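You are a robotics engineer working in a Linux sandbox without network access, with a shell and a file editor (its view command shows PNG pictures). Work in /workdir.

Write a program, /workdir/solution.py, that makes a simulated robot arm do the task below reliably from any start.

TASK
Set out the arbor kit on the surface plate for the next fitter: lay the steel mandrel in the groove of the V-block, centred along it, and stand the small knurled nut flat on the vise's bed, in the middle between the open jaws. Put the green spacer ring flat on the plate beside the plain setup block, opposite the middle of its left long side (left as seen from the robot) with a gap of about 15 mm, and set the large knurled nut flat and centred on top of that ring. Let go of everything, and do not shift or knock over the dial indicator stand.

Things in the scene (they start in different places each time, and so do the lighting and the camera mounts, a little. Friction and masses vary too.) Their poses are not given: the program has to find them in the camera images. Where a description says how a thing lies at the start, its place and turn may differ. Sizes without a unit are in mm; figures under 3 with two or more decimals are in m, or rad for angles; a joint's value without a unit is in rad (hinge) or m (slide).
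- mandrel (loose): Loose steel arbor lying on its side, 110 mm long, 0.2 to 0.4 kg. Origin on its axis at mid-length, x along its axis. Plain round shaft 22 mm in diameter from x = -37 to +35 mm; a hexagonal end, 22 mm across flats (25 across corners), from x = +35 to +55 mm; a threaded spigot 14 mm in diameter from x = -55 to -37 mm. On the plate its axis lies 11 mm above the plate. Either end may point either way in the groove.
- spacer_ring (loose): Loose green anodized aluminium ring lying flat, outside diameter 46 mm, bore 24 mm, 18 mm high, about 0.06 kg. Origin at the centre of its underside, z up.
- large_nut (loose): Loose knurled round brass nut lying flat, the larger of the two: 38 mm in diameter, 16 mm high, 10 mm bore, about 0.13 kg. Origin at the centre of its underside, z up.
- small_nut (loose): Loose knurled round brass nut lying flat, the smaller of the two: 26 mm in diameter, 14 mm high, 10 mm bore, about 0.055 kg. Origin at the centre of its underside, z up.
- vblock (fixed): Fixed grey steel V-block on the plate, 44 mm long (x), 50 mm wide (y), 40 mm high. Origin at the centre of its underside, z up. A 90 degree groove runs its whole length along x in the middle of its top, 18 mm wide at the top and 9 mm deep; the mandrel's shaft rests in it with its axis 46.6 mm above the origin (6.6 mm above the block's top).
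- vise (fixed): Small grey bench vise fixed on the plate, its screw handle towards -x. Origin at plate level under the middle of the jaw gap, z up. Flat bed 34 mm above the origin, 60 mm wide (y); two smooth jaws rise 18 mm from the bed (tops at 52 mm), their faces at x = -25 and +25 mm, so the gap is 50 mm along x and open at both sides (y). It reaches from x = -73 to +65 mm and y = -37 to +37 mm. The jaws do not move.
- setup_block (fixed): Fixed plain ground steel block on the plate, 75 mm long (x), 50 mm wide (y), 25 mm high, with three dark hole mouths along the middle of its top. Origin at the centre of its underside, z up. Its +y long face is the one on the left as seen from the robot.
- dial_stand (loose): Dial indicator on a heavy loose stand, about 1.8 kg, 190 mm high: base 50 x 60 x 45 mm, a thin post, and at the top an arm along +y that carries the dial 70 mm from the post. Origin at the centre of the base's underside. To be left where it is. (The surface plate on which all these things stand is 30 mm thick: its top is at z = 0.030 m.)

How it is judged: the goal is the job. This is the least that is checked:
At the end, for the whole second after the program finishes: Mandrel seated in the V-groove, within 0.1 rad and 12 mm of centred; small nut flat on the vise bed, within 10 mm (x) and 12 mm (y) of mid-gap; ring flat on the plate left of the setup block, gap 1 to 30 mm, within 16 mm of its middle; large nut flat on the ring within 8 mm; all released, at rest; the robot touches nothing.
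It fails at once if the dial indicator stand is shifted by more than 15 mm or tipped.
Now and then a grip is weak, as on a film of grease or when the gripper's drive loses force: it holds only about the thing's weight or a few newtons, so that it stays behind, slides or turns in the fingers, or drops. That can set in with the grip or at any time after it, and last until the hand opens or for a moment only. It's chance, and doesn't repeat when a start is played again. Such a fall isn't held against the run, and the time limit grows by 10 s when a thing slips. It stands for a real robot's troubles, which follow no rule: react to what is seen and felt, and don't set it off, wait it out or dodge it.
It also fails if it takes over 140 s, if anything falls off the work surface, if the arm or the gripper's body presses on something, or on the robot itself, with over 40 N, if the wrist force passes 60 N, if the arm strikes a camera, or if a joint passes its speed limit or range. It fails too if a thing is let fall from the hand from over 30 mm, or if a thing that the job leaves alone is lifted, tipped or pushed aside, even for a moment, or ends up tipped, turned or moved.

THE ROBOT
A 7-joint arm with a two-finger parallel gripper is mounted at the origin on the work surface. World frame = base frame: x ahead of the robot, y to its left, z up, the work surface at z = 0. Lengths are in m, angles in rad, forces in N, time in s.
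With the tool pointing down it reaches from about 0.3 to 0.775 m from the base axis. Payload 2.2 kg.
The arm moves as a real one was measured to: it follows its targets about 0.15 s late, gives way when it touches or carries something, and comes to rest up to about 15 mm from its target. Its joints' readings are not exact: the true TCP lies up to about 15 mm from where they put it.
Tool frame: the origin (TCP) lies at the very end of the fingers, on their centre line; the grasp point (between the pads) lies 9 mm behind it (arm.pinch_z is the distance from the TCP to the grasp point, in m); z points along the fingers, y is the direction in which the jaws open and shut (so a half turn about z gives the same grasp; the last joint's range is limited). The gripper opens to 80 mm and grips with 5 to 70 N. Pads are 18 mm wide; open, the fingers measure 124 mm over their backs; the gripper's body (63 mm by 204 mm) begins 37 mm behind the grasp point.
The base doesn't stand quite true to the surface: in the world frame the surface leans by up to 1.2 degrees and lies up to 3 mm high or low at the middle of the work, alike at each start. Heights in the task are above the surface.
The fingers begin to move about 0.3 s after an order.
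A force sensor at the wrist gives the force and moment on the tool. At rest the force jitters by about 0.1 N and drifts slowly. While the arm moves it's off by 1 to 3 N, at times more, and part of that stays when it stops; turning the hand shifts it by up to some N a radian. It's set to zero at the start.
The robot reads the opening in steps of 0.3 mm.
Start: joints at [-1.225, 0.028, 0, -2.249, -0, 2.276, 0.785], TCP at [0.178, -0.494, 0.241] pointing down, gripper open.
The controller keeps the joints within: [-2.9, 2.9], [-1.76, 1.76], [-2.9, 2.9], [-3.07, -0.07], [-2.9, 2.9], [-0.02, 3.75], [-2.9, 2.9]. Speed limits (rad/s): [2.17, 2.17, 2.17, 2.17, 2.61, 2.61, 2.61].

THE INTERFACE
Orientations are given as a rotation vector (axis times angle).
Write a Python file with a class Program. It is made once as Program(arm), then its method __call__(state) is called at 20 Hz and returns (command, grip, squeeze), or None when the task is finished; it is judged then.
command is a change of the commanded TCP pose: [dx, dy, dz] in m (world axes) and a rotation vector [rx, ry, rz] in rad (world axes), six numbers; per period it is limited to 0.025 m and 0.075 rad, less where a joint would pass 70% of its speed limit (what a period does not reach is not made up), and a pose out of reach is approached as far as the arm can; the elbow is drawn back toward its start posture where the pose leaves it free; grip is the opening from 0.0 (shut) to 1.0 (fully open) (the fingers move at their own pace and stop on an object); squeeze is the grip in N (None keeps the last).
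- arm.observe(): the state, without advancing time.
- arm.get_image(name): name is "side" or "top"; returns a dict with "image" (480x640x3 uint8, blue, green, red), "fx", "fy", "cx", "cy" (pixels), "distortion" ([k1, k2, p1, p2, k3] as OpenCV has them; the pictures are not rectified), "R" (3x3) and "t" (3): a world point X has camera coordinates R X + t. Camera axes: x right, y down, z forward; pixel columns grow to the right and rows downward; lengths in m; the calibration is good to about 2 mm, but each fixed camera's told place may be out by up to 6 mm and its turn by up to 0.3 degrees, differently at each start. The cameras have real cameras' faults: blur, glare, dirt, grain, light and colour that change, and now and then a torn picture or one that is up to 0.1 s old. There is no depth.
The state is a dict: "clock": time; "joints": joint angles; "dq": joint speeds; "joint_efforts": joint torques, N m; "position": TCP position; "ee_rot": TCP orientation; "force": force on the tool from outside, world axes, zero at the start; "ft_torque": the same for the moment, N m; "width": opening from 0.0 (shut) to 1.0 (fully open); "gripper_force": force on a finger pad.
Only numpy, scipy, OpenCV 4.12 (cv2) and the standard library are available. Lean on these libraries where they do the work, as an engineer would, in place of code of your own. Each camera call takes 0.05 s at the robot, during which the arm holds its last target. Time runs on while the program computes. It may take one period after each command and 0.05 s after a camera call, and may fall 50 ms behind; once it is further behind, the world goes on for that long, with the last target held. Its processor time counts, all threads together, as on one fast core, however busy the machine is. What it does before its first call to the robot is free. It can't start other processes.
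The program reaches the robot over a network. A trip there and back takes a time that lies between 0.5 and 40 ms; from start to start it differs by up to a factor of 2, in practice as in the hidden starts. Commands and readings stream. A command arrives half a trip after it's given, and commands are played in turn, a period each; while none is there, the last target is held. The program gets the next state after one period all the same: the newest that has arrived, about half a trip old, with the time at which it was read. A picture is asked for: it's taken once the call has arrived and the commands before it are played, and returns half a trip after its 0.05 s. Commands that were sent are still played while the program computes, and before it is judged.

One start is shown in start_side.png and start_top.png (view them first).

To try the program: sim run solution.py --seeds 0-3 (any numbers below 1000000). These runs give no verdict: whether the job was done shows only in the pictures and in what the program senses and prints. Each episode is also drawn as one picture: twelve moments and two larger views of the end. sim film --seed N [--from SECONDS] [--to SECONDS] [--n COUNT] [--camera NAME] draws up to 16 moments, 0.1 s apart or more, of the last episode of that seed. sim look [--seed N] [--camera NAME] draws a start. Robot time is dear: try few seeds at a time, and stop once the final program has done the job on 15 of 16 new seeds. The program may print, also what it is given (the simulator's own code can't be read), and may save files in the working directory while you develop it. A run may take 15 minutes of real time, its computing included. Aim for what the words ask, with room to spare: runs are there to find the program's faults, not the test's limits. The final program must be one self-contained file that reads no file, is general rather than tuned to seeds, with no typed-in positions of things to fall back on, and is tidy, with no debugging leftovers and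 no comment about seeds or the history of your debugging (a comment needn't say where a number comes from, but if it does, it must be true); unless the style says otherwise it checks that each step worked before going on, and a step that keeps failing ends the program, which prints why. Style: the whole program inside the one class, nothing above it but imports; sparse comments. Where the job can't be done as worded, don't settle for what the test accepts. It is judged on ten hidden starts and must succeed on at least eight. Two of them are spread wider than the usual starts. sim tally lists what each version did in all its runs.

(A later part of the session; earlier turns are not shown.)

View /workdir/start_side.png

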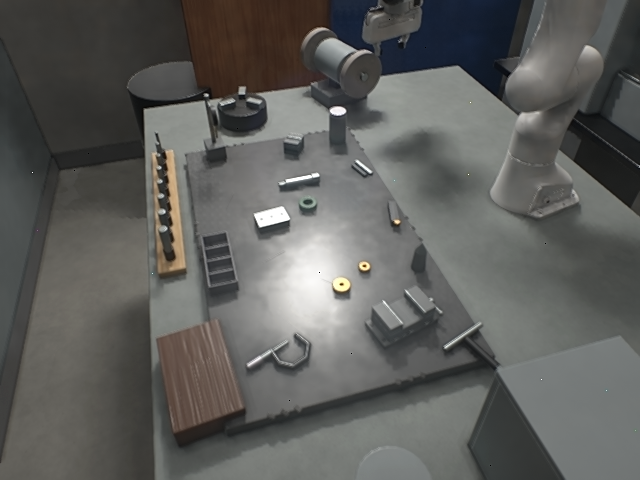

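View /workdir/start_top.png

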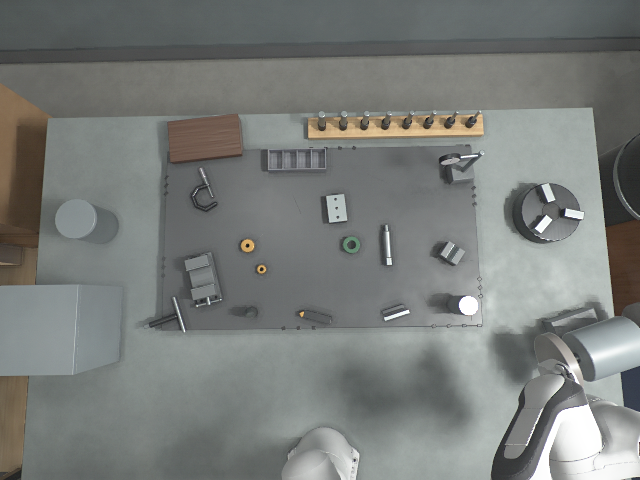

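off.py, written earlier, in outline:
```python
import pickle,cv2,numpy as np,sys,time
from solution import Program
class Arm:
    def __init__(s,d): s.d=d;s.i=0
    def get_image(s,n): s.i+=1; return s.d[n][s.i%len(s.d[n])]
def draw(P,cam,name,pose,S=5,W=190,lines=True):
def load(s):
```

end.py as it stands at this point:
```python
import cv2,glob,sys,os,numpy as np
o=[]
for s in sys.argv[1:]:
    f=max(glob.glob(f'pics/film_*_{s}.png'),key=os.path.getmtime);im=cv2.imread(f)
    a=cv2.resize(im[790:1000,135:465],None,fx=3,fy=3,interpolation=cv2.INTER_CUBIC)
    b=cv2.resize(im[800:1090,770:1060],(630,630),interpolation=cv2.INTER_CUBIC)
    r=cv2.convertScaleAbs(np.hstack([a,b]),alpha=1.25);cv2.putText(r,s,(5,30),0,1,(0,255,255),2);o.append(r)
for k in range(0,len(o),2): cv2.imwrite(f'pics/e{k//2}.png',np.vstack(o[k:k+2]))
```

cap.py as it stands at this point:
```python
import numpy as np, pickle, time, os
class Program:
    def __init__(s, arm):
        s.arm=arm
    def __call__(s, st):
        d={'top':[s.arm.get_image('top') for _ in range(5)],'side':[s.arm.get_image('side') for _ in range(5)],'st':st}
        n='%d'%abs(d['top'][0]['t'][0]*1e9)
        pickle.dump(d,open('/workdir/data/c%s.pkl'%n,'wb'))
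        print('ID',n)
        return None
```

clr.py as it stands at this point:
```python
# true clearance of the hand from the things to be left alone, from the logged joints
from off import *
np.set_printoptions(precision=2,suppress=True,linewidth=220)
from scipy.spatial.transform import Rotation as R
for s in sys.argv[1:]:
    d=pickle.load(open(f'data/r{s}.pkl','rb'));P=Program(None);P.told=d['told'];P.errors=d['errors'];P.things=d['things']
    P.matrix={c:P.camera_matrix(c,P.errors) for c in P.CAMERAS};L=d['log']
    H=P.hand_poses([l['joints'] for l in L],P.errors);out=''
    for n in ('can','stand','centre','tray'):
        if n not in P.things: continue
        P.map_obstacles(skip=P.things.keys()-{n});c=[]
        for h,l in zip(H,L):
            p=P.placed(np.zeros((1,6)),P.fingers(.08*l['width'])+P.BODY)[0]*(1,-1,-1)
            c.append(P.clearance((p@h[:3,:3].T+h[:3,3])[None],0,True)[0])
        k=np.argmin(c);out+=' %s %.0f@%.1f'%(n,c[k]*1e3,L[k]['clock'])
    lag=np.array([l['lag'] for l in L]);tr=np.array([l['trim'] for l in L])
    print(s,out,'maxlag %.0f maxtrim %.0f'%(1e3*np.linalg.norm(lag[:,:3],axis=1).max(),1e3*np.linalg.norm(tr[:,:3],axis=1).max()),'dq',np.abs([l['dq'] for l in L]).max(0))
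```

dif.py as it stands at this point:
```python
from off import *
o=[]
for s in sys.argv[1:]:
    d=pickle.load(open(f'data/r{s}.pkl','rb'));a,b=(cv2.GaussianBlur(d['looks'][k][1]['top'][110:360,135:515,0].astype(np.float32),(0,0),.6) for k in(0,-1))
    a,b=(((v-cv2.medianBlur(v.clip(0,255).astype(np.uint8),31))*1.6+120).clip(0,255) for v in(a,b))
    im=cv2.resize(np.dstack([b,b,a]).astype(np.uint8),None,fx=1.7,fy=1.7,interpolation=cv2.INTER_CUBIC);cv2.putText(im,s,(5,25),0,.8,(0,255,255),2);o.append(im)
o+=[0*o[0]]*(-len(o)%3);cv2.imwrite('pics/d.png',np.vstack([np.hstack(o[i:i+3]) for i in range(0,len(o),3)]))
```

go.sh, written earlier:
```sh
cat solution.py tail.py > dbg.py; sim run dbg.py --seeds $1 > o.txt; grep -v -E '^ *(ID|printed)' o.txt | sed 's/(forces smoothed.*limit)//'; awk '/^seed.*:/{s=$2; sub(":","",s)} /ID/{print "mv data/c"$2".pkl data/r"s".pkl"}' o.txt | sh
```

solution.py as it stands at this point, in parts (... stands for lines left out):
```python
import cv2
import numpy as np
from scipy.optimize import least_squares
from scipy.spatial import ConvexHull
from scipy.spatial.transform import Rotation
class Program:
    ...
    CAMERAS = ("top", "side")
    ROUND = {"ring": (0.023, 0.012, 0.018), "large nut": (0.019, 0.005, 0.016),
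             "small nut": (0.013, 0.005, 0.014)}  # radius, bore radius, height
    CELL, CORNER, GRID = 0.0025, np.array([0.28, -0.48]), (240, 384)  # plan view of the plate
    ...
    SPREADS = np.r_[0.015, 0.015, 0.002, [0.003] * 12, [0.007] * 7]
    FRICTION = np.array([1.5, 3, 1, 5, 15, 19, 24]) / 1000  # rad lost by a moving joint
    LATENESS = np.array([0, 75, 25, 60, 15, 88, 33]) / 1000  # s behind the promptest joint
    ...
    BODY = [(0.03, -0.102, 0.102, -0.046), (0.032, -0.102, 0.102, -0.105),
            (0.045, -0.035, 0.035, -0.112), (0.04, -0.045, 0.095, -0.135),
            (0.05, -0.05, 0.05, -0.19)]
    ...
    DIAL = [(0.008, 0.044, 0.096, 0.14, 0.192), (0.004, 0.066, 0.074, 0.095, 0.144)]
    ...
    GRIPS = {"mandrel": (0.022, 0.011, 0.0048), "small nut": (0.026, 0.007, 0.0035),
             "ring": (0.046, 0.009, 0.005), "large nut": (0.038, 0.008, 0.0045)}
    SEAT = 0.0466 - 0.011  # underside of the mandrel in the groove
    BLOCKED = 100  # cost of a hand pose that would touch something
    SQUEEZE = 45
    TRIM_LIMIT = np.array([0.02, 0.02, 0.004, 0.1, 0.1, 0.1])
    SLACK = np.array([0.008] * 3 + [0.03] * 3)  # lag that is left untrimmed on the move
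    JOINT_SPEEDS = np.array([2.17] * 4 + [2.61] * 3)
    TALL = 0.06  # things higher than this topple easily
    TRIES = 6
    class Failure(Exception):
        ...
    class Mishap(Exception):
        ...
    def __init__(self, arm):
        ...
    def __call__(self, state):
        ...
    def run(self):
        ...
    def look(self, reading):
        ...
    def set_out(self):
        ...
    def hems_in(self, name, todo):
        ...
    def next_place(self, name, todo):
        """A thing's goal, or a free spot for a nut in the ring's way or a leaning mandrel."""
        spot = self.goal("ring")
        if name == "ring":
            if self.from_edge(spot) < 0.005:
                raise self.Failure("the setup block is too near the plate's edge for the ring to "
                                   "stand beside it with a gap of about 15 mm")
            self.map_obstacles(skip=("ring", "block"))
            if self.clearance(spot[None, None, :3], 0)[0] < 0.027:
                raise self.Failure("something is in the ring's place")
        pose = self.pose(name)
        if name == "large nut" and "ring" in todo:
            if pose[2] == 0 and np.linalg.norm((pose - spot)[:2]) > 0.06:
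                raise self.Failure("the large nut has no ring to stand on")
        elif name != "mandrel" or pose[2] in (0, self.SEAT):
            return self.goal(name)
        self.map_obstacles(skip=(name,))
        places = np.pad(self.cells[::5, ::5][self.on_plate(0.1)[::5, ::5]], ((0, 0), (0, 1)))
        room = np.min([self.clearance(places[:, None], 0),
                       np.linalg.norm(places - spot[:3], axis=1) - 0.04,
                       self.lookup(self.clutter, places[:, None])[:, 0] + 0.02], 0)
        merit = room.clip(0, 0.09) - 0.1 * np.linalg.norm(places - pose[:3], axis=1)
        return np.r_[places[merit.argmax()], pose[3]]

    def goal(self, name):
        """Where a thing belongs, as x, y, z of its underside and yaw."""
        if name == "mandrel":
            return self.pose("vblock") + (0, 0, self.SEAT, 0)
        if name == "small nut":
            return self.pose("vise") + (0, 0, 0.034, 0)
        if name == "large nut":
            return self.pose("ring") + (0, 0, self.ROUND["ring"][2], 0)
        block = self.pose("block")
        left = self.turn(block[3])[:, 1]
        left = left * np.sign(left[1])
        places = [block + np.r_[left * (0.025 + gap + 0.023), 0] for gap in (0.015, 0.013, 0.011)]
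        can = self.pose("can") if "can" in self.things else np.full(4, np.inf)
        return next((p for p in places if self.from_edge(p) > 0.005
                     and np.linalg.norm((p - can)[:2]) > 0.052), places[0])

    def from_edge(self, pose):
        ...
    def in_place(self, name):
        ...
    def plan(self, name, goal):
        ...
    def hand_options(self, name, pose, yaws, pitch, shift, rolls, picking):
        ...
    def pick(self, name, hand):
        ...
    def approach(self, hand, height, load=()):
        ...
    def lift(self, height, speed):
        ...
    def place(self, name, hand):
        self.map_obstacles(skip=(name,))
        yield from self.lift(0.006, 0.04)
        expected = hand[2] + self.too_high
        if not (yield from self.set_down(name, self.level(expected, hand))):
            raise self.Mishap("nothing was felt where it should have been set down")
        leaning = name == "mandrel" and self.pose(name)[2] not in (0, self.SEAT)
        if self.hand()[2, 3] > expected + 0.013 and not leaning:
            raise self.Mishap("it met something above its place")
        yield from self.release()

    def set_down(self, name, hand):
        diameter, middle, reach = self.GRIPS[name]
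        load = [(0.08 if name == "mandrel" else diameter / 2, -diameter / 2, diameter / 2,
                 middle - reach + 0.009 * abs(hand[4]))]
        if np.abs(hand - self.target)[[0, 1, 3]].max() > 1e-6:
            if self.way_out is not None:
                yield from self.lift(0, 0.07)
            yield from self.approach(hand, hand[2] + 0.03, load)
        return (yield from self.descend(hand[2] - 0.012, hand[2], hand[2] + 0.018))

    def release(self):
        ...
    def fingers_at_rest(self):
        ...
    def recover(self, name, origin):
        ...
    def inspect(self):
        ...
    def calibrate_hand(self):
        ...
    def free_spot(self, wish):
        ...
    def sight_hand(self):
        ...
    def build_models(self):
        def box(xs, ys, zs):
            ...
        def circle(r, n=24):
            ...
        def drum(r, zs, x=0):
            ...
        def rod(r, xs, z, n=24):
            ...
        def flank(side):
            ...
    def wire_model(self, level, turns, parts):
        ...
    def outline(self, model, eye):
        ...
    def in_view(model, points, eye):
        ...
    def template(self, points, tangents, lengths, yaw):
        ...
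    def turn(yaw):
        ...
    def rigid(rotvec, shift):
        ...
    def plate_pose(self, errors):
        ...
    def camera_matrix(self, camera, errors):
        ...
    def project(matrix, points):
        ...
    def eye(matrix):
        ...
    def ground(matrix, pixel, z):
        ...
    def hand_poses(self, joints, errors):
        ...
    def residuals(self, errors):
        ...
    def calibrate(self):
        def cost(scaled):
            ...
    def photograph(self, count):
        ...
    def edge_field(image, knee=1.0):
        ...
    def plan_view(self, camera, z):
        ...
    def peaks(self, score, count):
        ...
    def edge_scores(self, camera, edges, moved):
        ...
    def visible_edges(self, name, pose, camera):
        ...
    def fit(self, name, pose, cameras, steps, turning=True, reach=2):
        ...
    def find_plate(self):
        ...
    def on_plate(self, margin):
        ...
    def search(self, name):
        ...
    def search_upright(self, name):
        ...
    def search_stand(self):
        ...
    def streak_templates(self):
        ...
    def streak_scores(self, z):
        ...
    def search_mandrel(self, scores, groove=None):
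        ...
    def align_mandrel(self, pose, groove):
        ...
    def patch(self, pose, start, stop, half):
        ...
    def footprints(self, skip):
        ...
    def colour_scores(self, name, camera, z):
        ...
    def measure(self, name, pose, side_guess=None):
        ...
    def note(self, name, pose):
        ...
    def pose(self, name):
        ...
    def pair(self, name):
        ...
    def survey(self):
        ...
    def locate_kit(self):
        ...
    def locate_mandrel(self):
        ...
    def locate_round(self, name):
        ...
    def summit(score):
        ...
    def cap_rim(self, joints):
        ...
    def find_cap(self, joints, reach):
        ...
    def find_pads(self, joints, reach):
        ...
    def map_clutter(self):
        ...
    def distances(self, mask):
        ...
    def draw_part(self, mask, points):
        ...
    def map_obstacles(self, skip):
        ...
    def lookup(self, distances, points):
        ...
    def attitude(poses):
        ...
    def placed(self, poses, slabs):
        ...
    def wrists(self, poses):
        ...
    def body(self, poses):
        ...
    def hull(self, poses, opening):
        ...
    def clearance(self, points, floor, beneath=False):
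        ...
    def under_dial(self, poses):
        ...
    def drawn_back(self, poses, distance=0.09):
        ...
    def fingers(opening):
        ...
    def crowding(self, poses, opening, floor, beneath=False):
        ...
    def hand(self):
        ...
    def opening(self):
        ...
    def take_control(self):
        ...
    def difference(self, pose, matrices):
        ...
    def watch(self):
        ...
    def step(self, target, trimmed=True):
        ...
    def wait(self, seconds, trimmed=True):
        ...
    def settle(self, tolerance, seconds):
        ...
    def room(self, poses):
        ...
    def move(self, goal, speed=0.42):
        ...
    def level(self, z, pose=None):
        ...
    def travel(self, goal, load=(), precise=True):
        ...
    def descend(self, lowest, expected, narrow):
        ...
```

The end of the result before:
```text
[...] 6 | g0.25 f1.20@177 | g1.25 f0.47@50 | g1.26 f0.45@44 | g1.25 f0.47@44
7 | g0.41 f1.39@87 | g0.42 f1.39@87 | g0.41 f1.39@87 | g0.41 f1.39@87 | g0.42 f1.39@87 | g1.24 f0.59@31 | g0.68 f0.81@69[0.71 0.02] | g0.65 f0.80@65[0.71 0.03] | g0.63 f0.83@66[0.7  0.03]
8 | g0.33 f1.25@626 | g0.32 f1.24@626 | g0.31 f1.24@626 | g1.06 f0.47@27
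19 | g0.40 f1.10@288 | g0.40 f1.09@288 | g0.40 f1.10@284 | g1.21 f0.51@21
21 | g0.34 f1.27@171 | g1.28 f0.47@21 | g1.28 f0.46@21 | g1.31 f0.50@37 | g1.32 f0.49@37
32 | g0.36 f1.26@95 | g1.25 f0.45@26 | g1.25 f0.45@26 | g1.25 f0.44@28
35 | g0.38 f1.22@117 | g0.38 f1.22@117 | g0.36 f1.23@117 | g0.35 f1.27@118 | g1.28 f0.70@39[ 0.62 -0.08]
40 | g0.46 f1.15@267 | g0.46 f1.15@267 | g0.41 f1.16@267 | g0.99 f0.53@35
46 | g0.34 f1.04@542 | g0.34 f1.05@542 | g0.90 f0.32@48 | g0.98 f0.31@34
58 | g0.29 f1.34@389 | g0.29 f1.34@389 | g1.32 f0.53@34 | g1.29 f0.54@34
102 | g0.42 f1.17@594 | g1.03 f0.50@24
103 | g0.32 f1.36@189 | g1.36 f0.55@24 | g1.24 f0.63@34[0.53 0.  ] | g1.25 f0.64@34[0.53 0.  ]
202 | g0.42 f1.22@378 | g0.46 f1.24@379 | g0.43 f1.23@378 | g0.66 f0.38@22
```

```bash
cd /workdir && export OMP_NUM_THREADS=1 OPENBLAS_NUM_THREADS=1 && cat > cmp.py <<'E'
from off import *
import v12
from multiprocessing import Pool
def j(s):
    P=load(s);d=P.arm.d;Q=v12.Program(Arm(d));Q.state=d['st'];Q.take_control();Q.look(Q.survey)
    return np.abs(P.pose('mandrel')-Q.pose('mandrel'))[:2].max()
r=np.array(Pool(4).map(j,range(104)));print([(i,round(x*1e3,1)) for i,x in enumerate(r) if x>.001])
E
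python3 cmp.py; awk 'length>100' solution.py; grep -n decoys solution.py; md5sum solution.py; sim run solution.py --seeds 300-303 | sed 's/(forces smoothed.*limit)//' | grep -v drawn; sim tally | tail -1; python3 end.py 300 301 302 303
```

```text
[]
352:        self.decoys = self.streak_scores(0).clip(0) * elsewhere
866:        score, pose = max(self.search_mandrel(self.streak_scores(0) - self.decoys),
8da2179210942cc21e82e8645119eb7d  solution.py
seed 300: ran (76.67 s, 3.58 s of it while the program computed)
  peaks : {'wrist_N': 15.99, 'joint_speed': 0.56}
  printed:
    The kit is set out.
seed 301: ran (73.41 s, 3.51 s of it while the program computed)
  peaks : {'wrist_N': 10.11, 'joint_speed': 0.51}
  printed:
    The kit is set out.
seed 302: ran (85.09 s, 3.47 s of it while the program computed)
  peaks : {'wrist_N': 15.46, 'joint_speed': 0.51}
  printed:
    The kit is set out.
seed 303: ran (75.78 s, 4.47 s of it while the program computed)
  peaks : {'wrist_N': 9.99, 'joint_speed': 0.51}
  printed:
    The kit is set out.
4 run
version 14, solution.py as it stands: 4 runs, on seeds 300-303; peak wrist force 16 N, highest fall 0 mm, largest shift of a thing to be left alone 9 mm
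```

View /workdir/pics/e0.png

View /workdir/pics/e1.png

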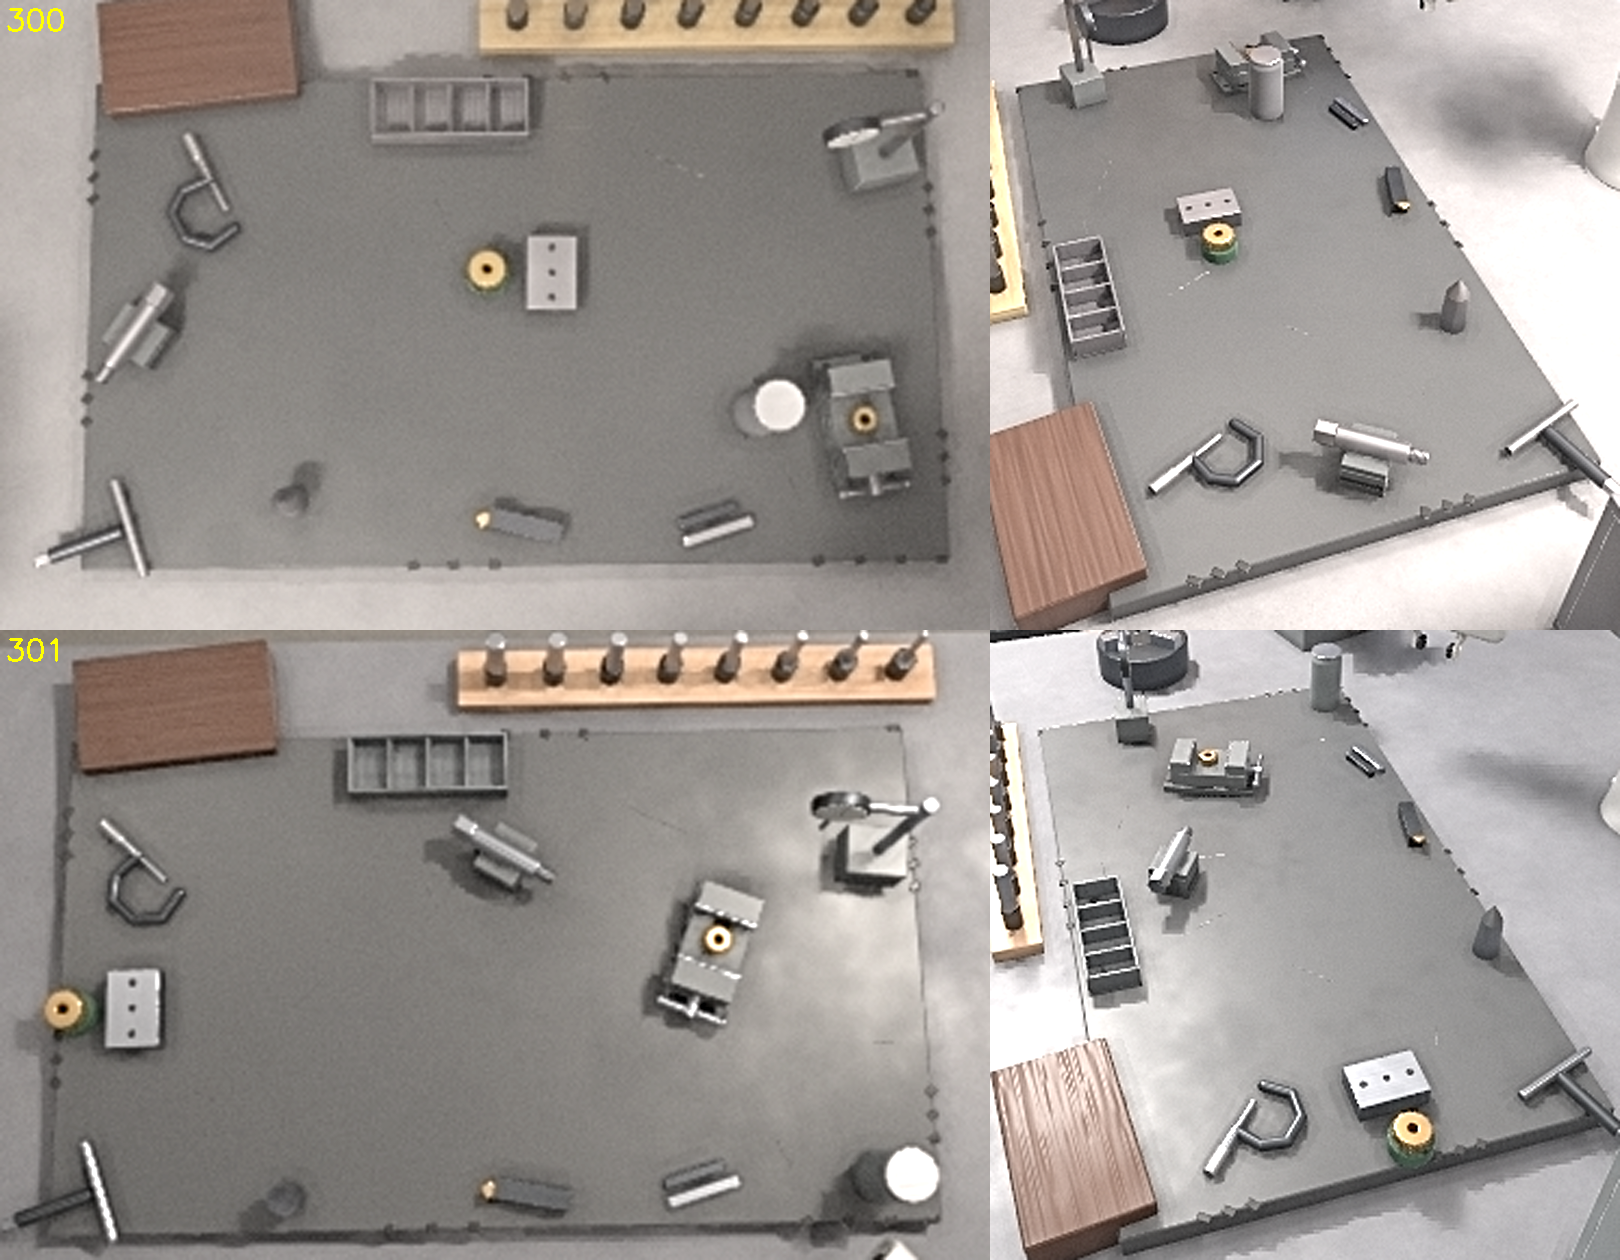

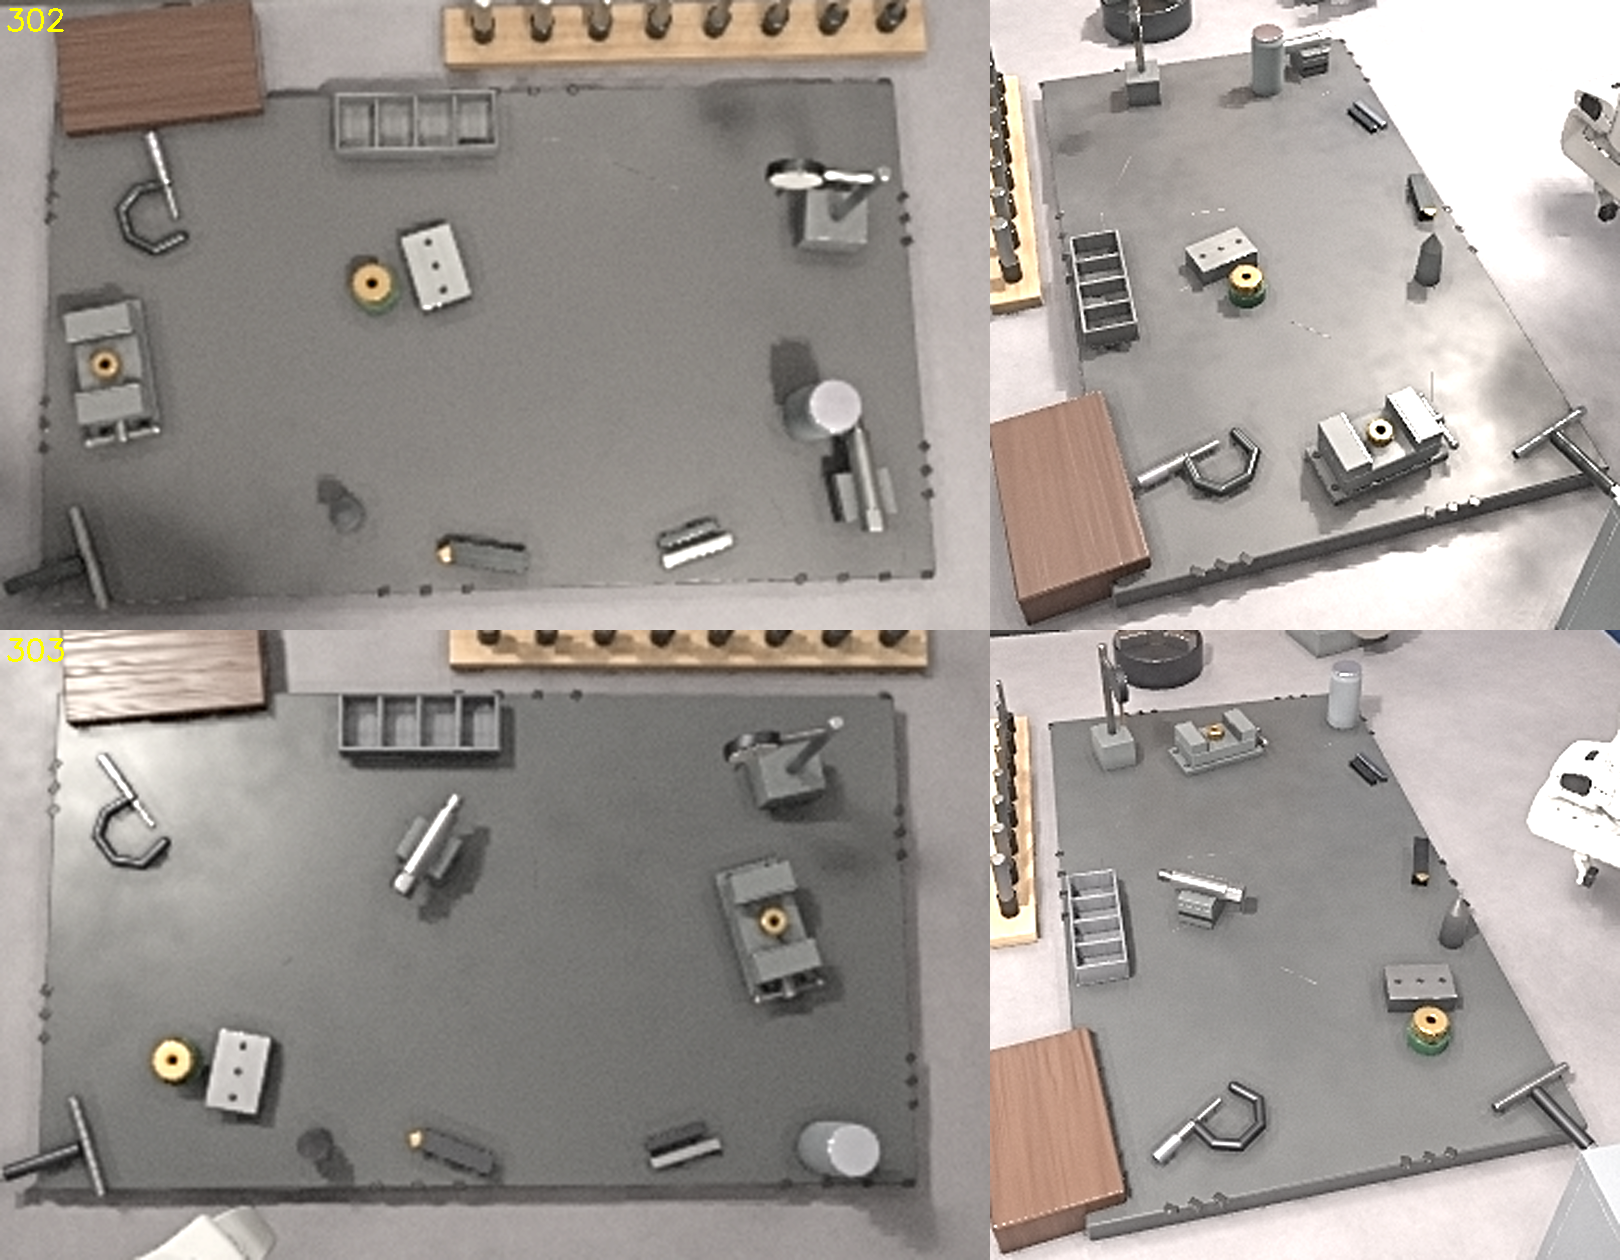

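```bash
cd /workdir && for s in 300 301 302 303; do sim film --seed $s --from 0 --to 200 --n 2 --camera top; done; python3 - <<'E'
import cv2,glob,os,numpy as np
o=[]
for s in(300,301,302,303):
    im=cv2.imread(max(glob.glob(f'pics/part_*_{s}.png'),key=os.path.getmtime));print(im.shape);h,w=im.shape[:2]
    a,b=(cv2.cvtColor(x,6).astype(np.float32) for x in(im[:,:w//2],im[:,w//2:]))
    a,b=(((v-cv2.medianBlur(v.astype(np.uint8),31))*1.6+120).clip(0,255) for v in(a,b))
    d=np.dstack([b,b,a]).astype(np.uint8);H,W=d.shape[:2]
    o.append(cv2.resize(d[int(H*.22):int(H*.75),int(W*.2):int(W*.8)],(900,600),interpolation=cv2.INTER_CUBIC))
cv2.imwrite('pics/d.png',np.vstack([np.hstack(o[:2]),np.hstack(o[2:])]))
E
```

View /workdir/pics/d.png

```text
picture: /workdir/pics/part_1_300.png
picture: /workdir/pics/part_2_301.png
picture: /workdir/pics/part_3_302.png
picture: /workdir/pics/part_4_303.png
(450, 1200, 3)
(450, 1200, 3)
(450, 1200, 3)
(450, 1200, 3)
```

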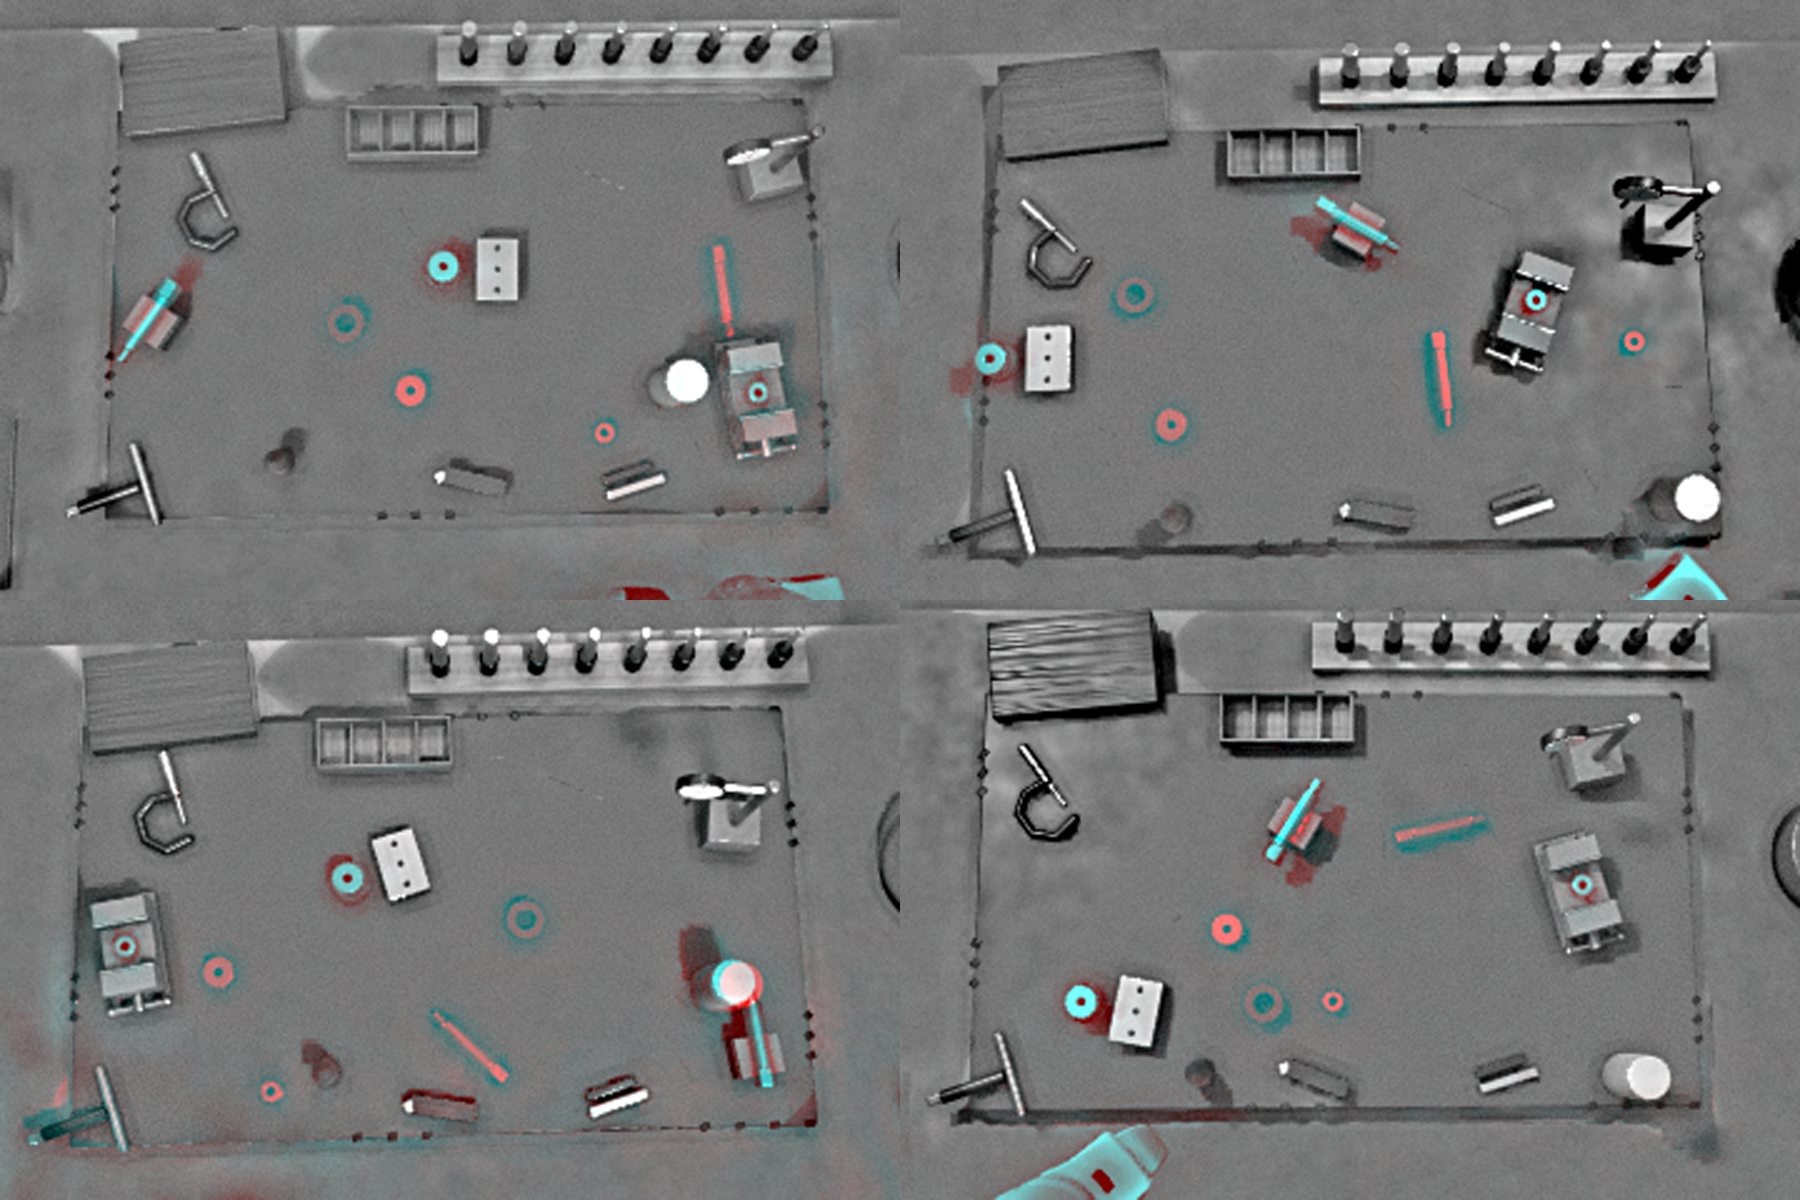

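```bash
cd /workdir && export OMP_NUM_THREADS=1 OPENBLAS_NUM_THREADS=1 && sim run cap.py --seeds 302,202 > o.txt; awk '/^seed.*:/{s=$2; sub(":","",s)} /ID/{print "mv data/c"$2".pkl data/s"s".pkl"}' o.txt | sh; cat > d6.py <<'E'
from off import *
from multiprocessing import Pool
np.set_printoptions(precision=0,suppress=True,linewidth=220)
def j(s):
    P=load(s);o='';m=np.vstack([P.models['mandrel']['rows'][::3,:3]])
    for n in P.things.keys()-{'mandrel','ring','large nut','small nut','vblock'}:
        P.map_obstacles(skip=P.things.keys()-{n});g=P.goal('mandrel')
        c=[P.clearance((m@P.turn(p[3]).T+p[:3])[None],0)[0]*1e3 for p in(g,g+(0,0,0,np.pi),P.pose('mandrel'))]
        if min(c[:2])<22 or (c[2]<22 and n not in('block','vise')): o+=' %s %s rel %s'%(n,np.array(c),(P.pose(n)-g)[:3]@P.turn(g[3])*1e3)
    return '%d%s\n'%(s,o) if o else ''
print(''.join(Pool(4).map(j,list(range(104))+[202,302])))
E
python3 d6.py
```

```text
1 can [ 19.  18. 219.] rel [-95.  27. -36.]
34 centre [ 22.  19. 137.] rel [-72.  42. -36.]
48 centre [  9.   6. 233.] rel [-72.  28. -36.]
49 can [ 19.  19. 250.] rel [-98. -14. -36.]
80 stand [ 18.  21. 413.] rel [ 84. -61. -36.]
89 vise [ 21.  19. 128.] rel [-102.   28.  -36.]
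90 tray [  9.   5. 209.] rel [-87. -16. -36.]
202 can [  6.   8. 268.] rel [ 78.  31. -36.]
302 can [  2.   3. 238.] rel [ 79.  23. -36.]
```

```bash
cd /workdir && export OMP_NUM_THREADS=1 OPENBLAS_NUM_THREADS=1 && cp solution.py v14.py && cat > e9.py <<'E'
exec(open('ed.py').read())
rep('''        elif name != "mandrel" or pose[2] in (0, self.SEAT):
            return self.goal(name)
''','''        elif name != "mandrel":
            return self.goal(name)
        elif pose[2] in (0, self.SEAT):
            return self.mandrel_place()
''')
rep('''    def goal(self, name):''','''    def mandrel_place(self):
        """The middle of the groove, or up to 4 mm along it if a tall thing stands at one end."""
        self.map_obstacles(skip=("mandrel",))
        goal, shifts = self.goal("mandrel"), np.array([0, 2, -2, 4, -4]) / 1000
        turn = self.turn(goal[3])
        places = goal[:3] + shifts[:, None] * turn[:, 0]
        outline = np.array([(x, y, 0) for x in (-0.055, 0.055) for y in (-0.011, 0, 0.011)])
        rooms = self.clearance(places[:, None] + outline @ turn.T, self.TALL).clip(0, 0.007)
        if rooms.max() < 0.002:
            raise self.Failure("something is in the mandrel's place")
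        return np.r_[places[rooms.argmax()], goal[3]]

    def goal(self, name):''')
rep('''        expected = hand[2] + self.too_high
        if not''','''        expected = hand[2] + self.too_high
        yield from self.sidle_in(name, self.level(expected + 0.03, hand))
        if not''')
between('''    def set_down(self''','''        if np.abs(hand - self.target)''','''    def sidle_in(self, name, hand):
        """Brings a thing in from the side if it would otherwise be lowered along a tall thing."""
        for other in sorted(self.things.keys() & {"can", "centre"}):
            away = (hand[:2] - self.pose(other)[:2]) / (0.12 if name == "mandrel" else 0.065)
            aside = hand + np.pad(0.02 * away, (0, 4))
            before, after = self.room(np.array([hand, aside]))
            if np.linalg.norm(away) < 1 and after > min(before, 0.015):
                yield from self.travel(aside, self.load(name, hand))
                yield from self.move(hand, 0.025)
                yield from self.settle(0.001, 0.8)
                return

    def load(self, name, hand):
        """The underside of a held thing, as a rectangle below the hand."""
        diameter, middle, reach = self.GRIPS[name]
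        return [(0.08 if name == "mandrel" else diameter / 2, -diameter / 2, diameter / 2,
                 middle - reach + 0.009 * abs(hand[4]))]

    def set_down(self, name, hand):
''')
rep('self.approach(hand, hand[2] + 0.03, load)','self.approach(hand, hand[2] + 0.03, self.load(name, hand))')
save()
E
python3 e9.py; awk 'length>100' solution.py; cat > d7.py <<'E'
from off import *
for s in(302,202,48,1):
    P=load(s);print(s,(P.mandrel_place()-P.goal('mandrel'))*1e3)
E
python3 d7.py; sh go.sh 302,48; python3 clr.py 302 48; sim tally | tail -2; python3 dif.py 302 48
```

```text
302 [-3.95972108 -0.56622344  0.          0.        ]
202 [-1.79775186 -0.87640644  0.          0.        ]
48 [1.77065469 0.92993655 0.         0.        ]
1 [0. 0. 0. 0.]
seed 302: ran (88.17 s, 3.24 s of it while the program computed)
  peaks : {'wrist_N': 14.61, 'joint_speed': 0.5}
    17.7 cal n 9 res 1.8 [-20.66   0.95   0.72   1.54  11.01   5.12  -5.07  13.46   7.59]
    23.2 picked ring [ 0.57 -0.1   0.    1.2   0.    0.  ] lag [ 2.74 -0.96  1.11] w 44.5 F 45
    26.6   release [1.65 0.   0.  ] err [ 0.31 -0.37 -1.18] f [-1.56 -0.22  5.83] F 45
    30.5   seen  ring [-0.9 -0.   0. ] jaw [1.   0.08] -1.1
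    35.7 picked mandrel [ 0.42 -0.03  0.01  0.78  0.    0.  ] lag [-0.47 -0.   -0.34] w 21.0 F 44
    42.4   release [0.14 0.   0.  ] err [ 0.86 -1.16  0.99] f [-2.04  1.4   3.2 ] F 44
    45.2   seen  mandrel [-3.6 -0.   0. ] 0.00 ring [-0.8 -0.2  0. ]
    51.6 picked large nut [0.52 0.26 0.   1.35 0.   0.  ] lag [0.15 0.06 0.44] w 35.3 F 45
    54.9   release [1.5 0.  0. ] err [ 1.    0.08 -1.57] f [-0.69 -0.14  3.45] F 32
    58.6   seen  mandrel [-3.6 -0.   0. ] 0.00 ring [-0.8 -0.2  0. ] large nut [5.6 1.5 0. ]
    64.2 picked large nut [0.63 0.1  0.02 1.5  0.   0.  ] lag [ 0.17 -0.13 -0.05] w 34.3 F 45
    66.9   release [1.5 0.  0. ] err [2.18 0.77 0.06] f [-0.48  0.01  2.72] F 45
    70.6   seen  mandrel [-3.6 -0.   0. ] 0.00 ring [-0.8 -0.2  0. ] large nut [1.5 0.5 0. ] jaw [ 1.   -0.07] -0.7
    76.0 picked small nut [0.39 0.2  0.   1.95 0.   0.  ] lag [-0.04  0.22 -0.03] w 22.6 F 45
    80.4   release [3.32 0.   0.  ] err [ 1.09  1.01 -0.17] f [-1.11 -0.33  7.18] F 45
    85.7   seen  mandrel [-3.6 -0.   0. ] 0.00 small nut [-0.8  0.   0. ] ring [-0.8 -0.2  0. ] large nut [1.6 0.5 0. ] jaw [-0.16  0.99] -0.8
    The kit is set out.
seed 48: ran (92.72 s, 4.74 s of it while the program computed)
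  peaks : {'wrist_N': 11.27, 'joint_speed': 0.54}
    18.6 cal n 9 res 1.9 [-20.67   3.26   0.79  -1.84  12.29   8.7   -2.1   13.44   5.3 ]
    24.8 picked small nut [0.41 0.14 0.   1.2  0.   0.  ] lag [-0.01 -0.01 -0.11] w 22.9 F 45
    25.7 s, small nut: the grip is weak
    28.2   release [0. 0. 0.] err [-217.43   47.09  -32.81] f [-1.25 -0.23  7.82] F 45
    33.0 picked small nut [0.41 0.14 0.   1.2  0.   0.  ] lag [1.13 0.65 0.79] w 22.6 F 45
    37.5   release [0. 0. 0.] err [ 1.21  0.19 -0.48] f [-0.86  0.17  6.48] F 45
    41.1   seen  small nut [3.4 0.6 0. ] jaw [ 0. -1.] -0.4
    50.4 picked ring [ 0.62 -0.31  0.01  0.45 -0.45  0.  ] lag [-0.84  0.36  0.31] w 45.2 F 45
    58.7   release [-1.65 -0.45  0.  ] err [ 0.82 -0.85 -0.66] f [-1.27  0.47  6.23] F 45
    62.7   seen  small nut [3.4 0.6 0. ] ring [-1.1 -0.1  0. ] jaw [-1.    0.08] -0.2
    68.7 picked large nut [ 0.58  0.18  0.   -1.2   0.    0.  ] lag [ 0.42  0.35 -0.5 ] w 34.3 F 45
    72.6   release [-1.5  0.   0. ] err [1.94 0.13 0.57] f [-0.87  0.15  2.27] F 45
    76.0   seen  small nut [3.4 0.6 0. ] ring [-1.1 -0.1  0. ] large nut [2.4 0.6 0. ] jaw [-1.   -0.06] -0.5
    80.7 picked mandrel [ 0.44 -0.08  0.01 -0.64  0.    0.  ] lag [-0.01  0.4   0.06] w 21.0 F 45
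    87.0   release [0.48 0.   0.  ] err [ 1.12 -0.95  0.38] f [-0.63 -1.02  3.48] F 45
    90.2   seen  mandrel [ 3.5 -0.   0. ] 0.00 small nut [3.4 0.6 0. ] ring [-1.1 -0.1  0. ] large nut [2.4 0.6 0. ]
    The kit is set out.
seed 48 drawn, picture: /workdir/pics/film_147_48.png
seed 302 drawn, picture: /workdir/pics/film_147_302.png
2 run
302  can 31@43.7 stand 65@9.7 centre 18@74.9 tray 30@27.1 maxlag 14 maxtrim 10 dq [0.61 1.09 0.68 1.06 0.42 0.81 1.3 ]
48  can 68@9.1 stand 7@48.2 centre 17@33.7 tray 36@13.7 maxlag 19 maxtrim 14 dq [0.69 0.93 0.8  1.08 0.88 0.89 1.42]
version 15, dbg.py: 2 runs, on seeds 48,302; peak wrist force 15 N, highest fall 0 mm, largest shift of a thing to be left alone 0 mm
The program as it stands hasn't run.
```

```bash
cd /workdir && md5sum solution.py; cat > fr.sh <<'E'
sim run solution.py --seeds $1-$2 | sed 's/(forces smoothed.*limit)//' | grep -v -E 'drawn|printed:'; sim tally | tail -1; python3 end.py $(seq $1 $2)
E
sh fr.sh 400 403
```

View /workdir/pics/e0.png

View /workdir/pics/e1.png

```text
ce70047b0fc353c4be85de2dd13e4d1e  solution.py
seed 400: ran (74.32 s, 3.55 s of it while the program computed)
  peaks : {'wrist_N': 16.85, 'joint_speed': 0.53}
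    The kit is set out.
seed 401: ran (108.21 s, 5.33 s of it while the program computed)
  peaks : {'wrist_N': 12.87, 'joint_speed': 0.53}
    65.2 s, large nut: the grip is weak
    The kit is set out.
seed 402: ran (120.03 s, 6.86 s of it while the program computed)
  peaks : {'wrist_N': 18.98, 'joint_speed': 0.51}
    68.8 s, mandrel: the fingers closed to 0 mm
    77.9 s, mandrel: the fingers closed to 0 mm
    87.0 s, mandrel: the fingers closed to 0 mm
    96.1 s, mandrel: the fingers closed to 0 mm
    105.2 s, mandrel: the fingers closed to 0 mm
    114.3 s, mandrel: the fingers closed to 0 mm
    Stopped: the mandrel is not in place after 6 tries.
seed 403: ran (74.88 s, 3.2 s of it while the program computed)
  peaks : {'wrist_N': 8.56, 'joint_speed': 0.53}
    The kit is set out.
4 run
version 16, solution.py as it stands: 4 runs, on seeds 400-403; peak wrist force 19 N, highest fall 19 mm, largest shift of a thing to be left alone 0 mm
```

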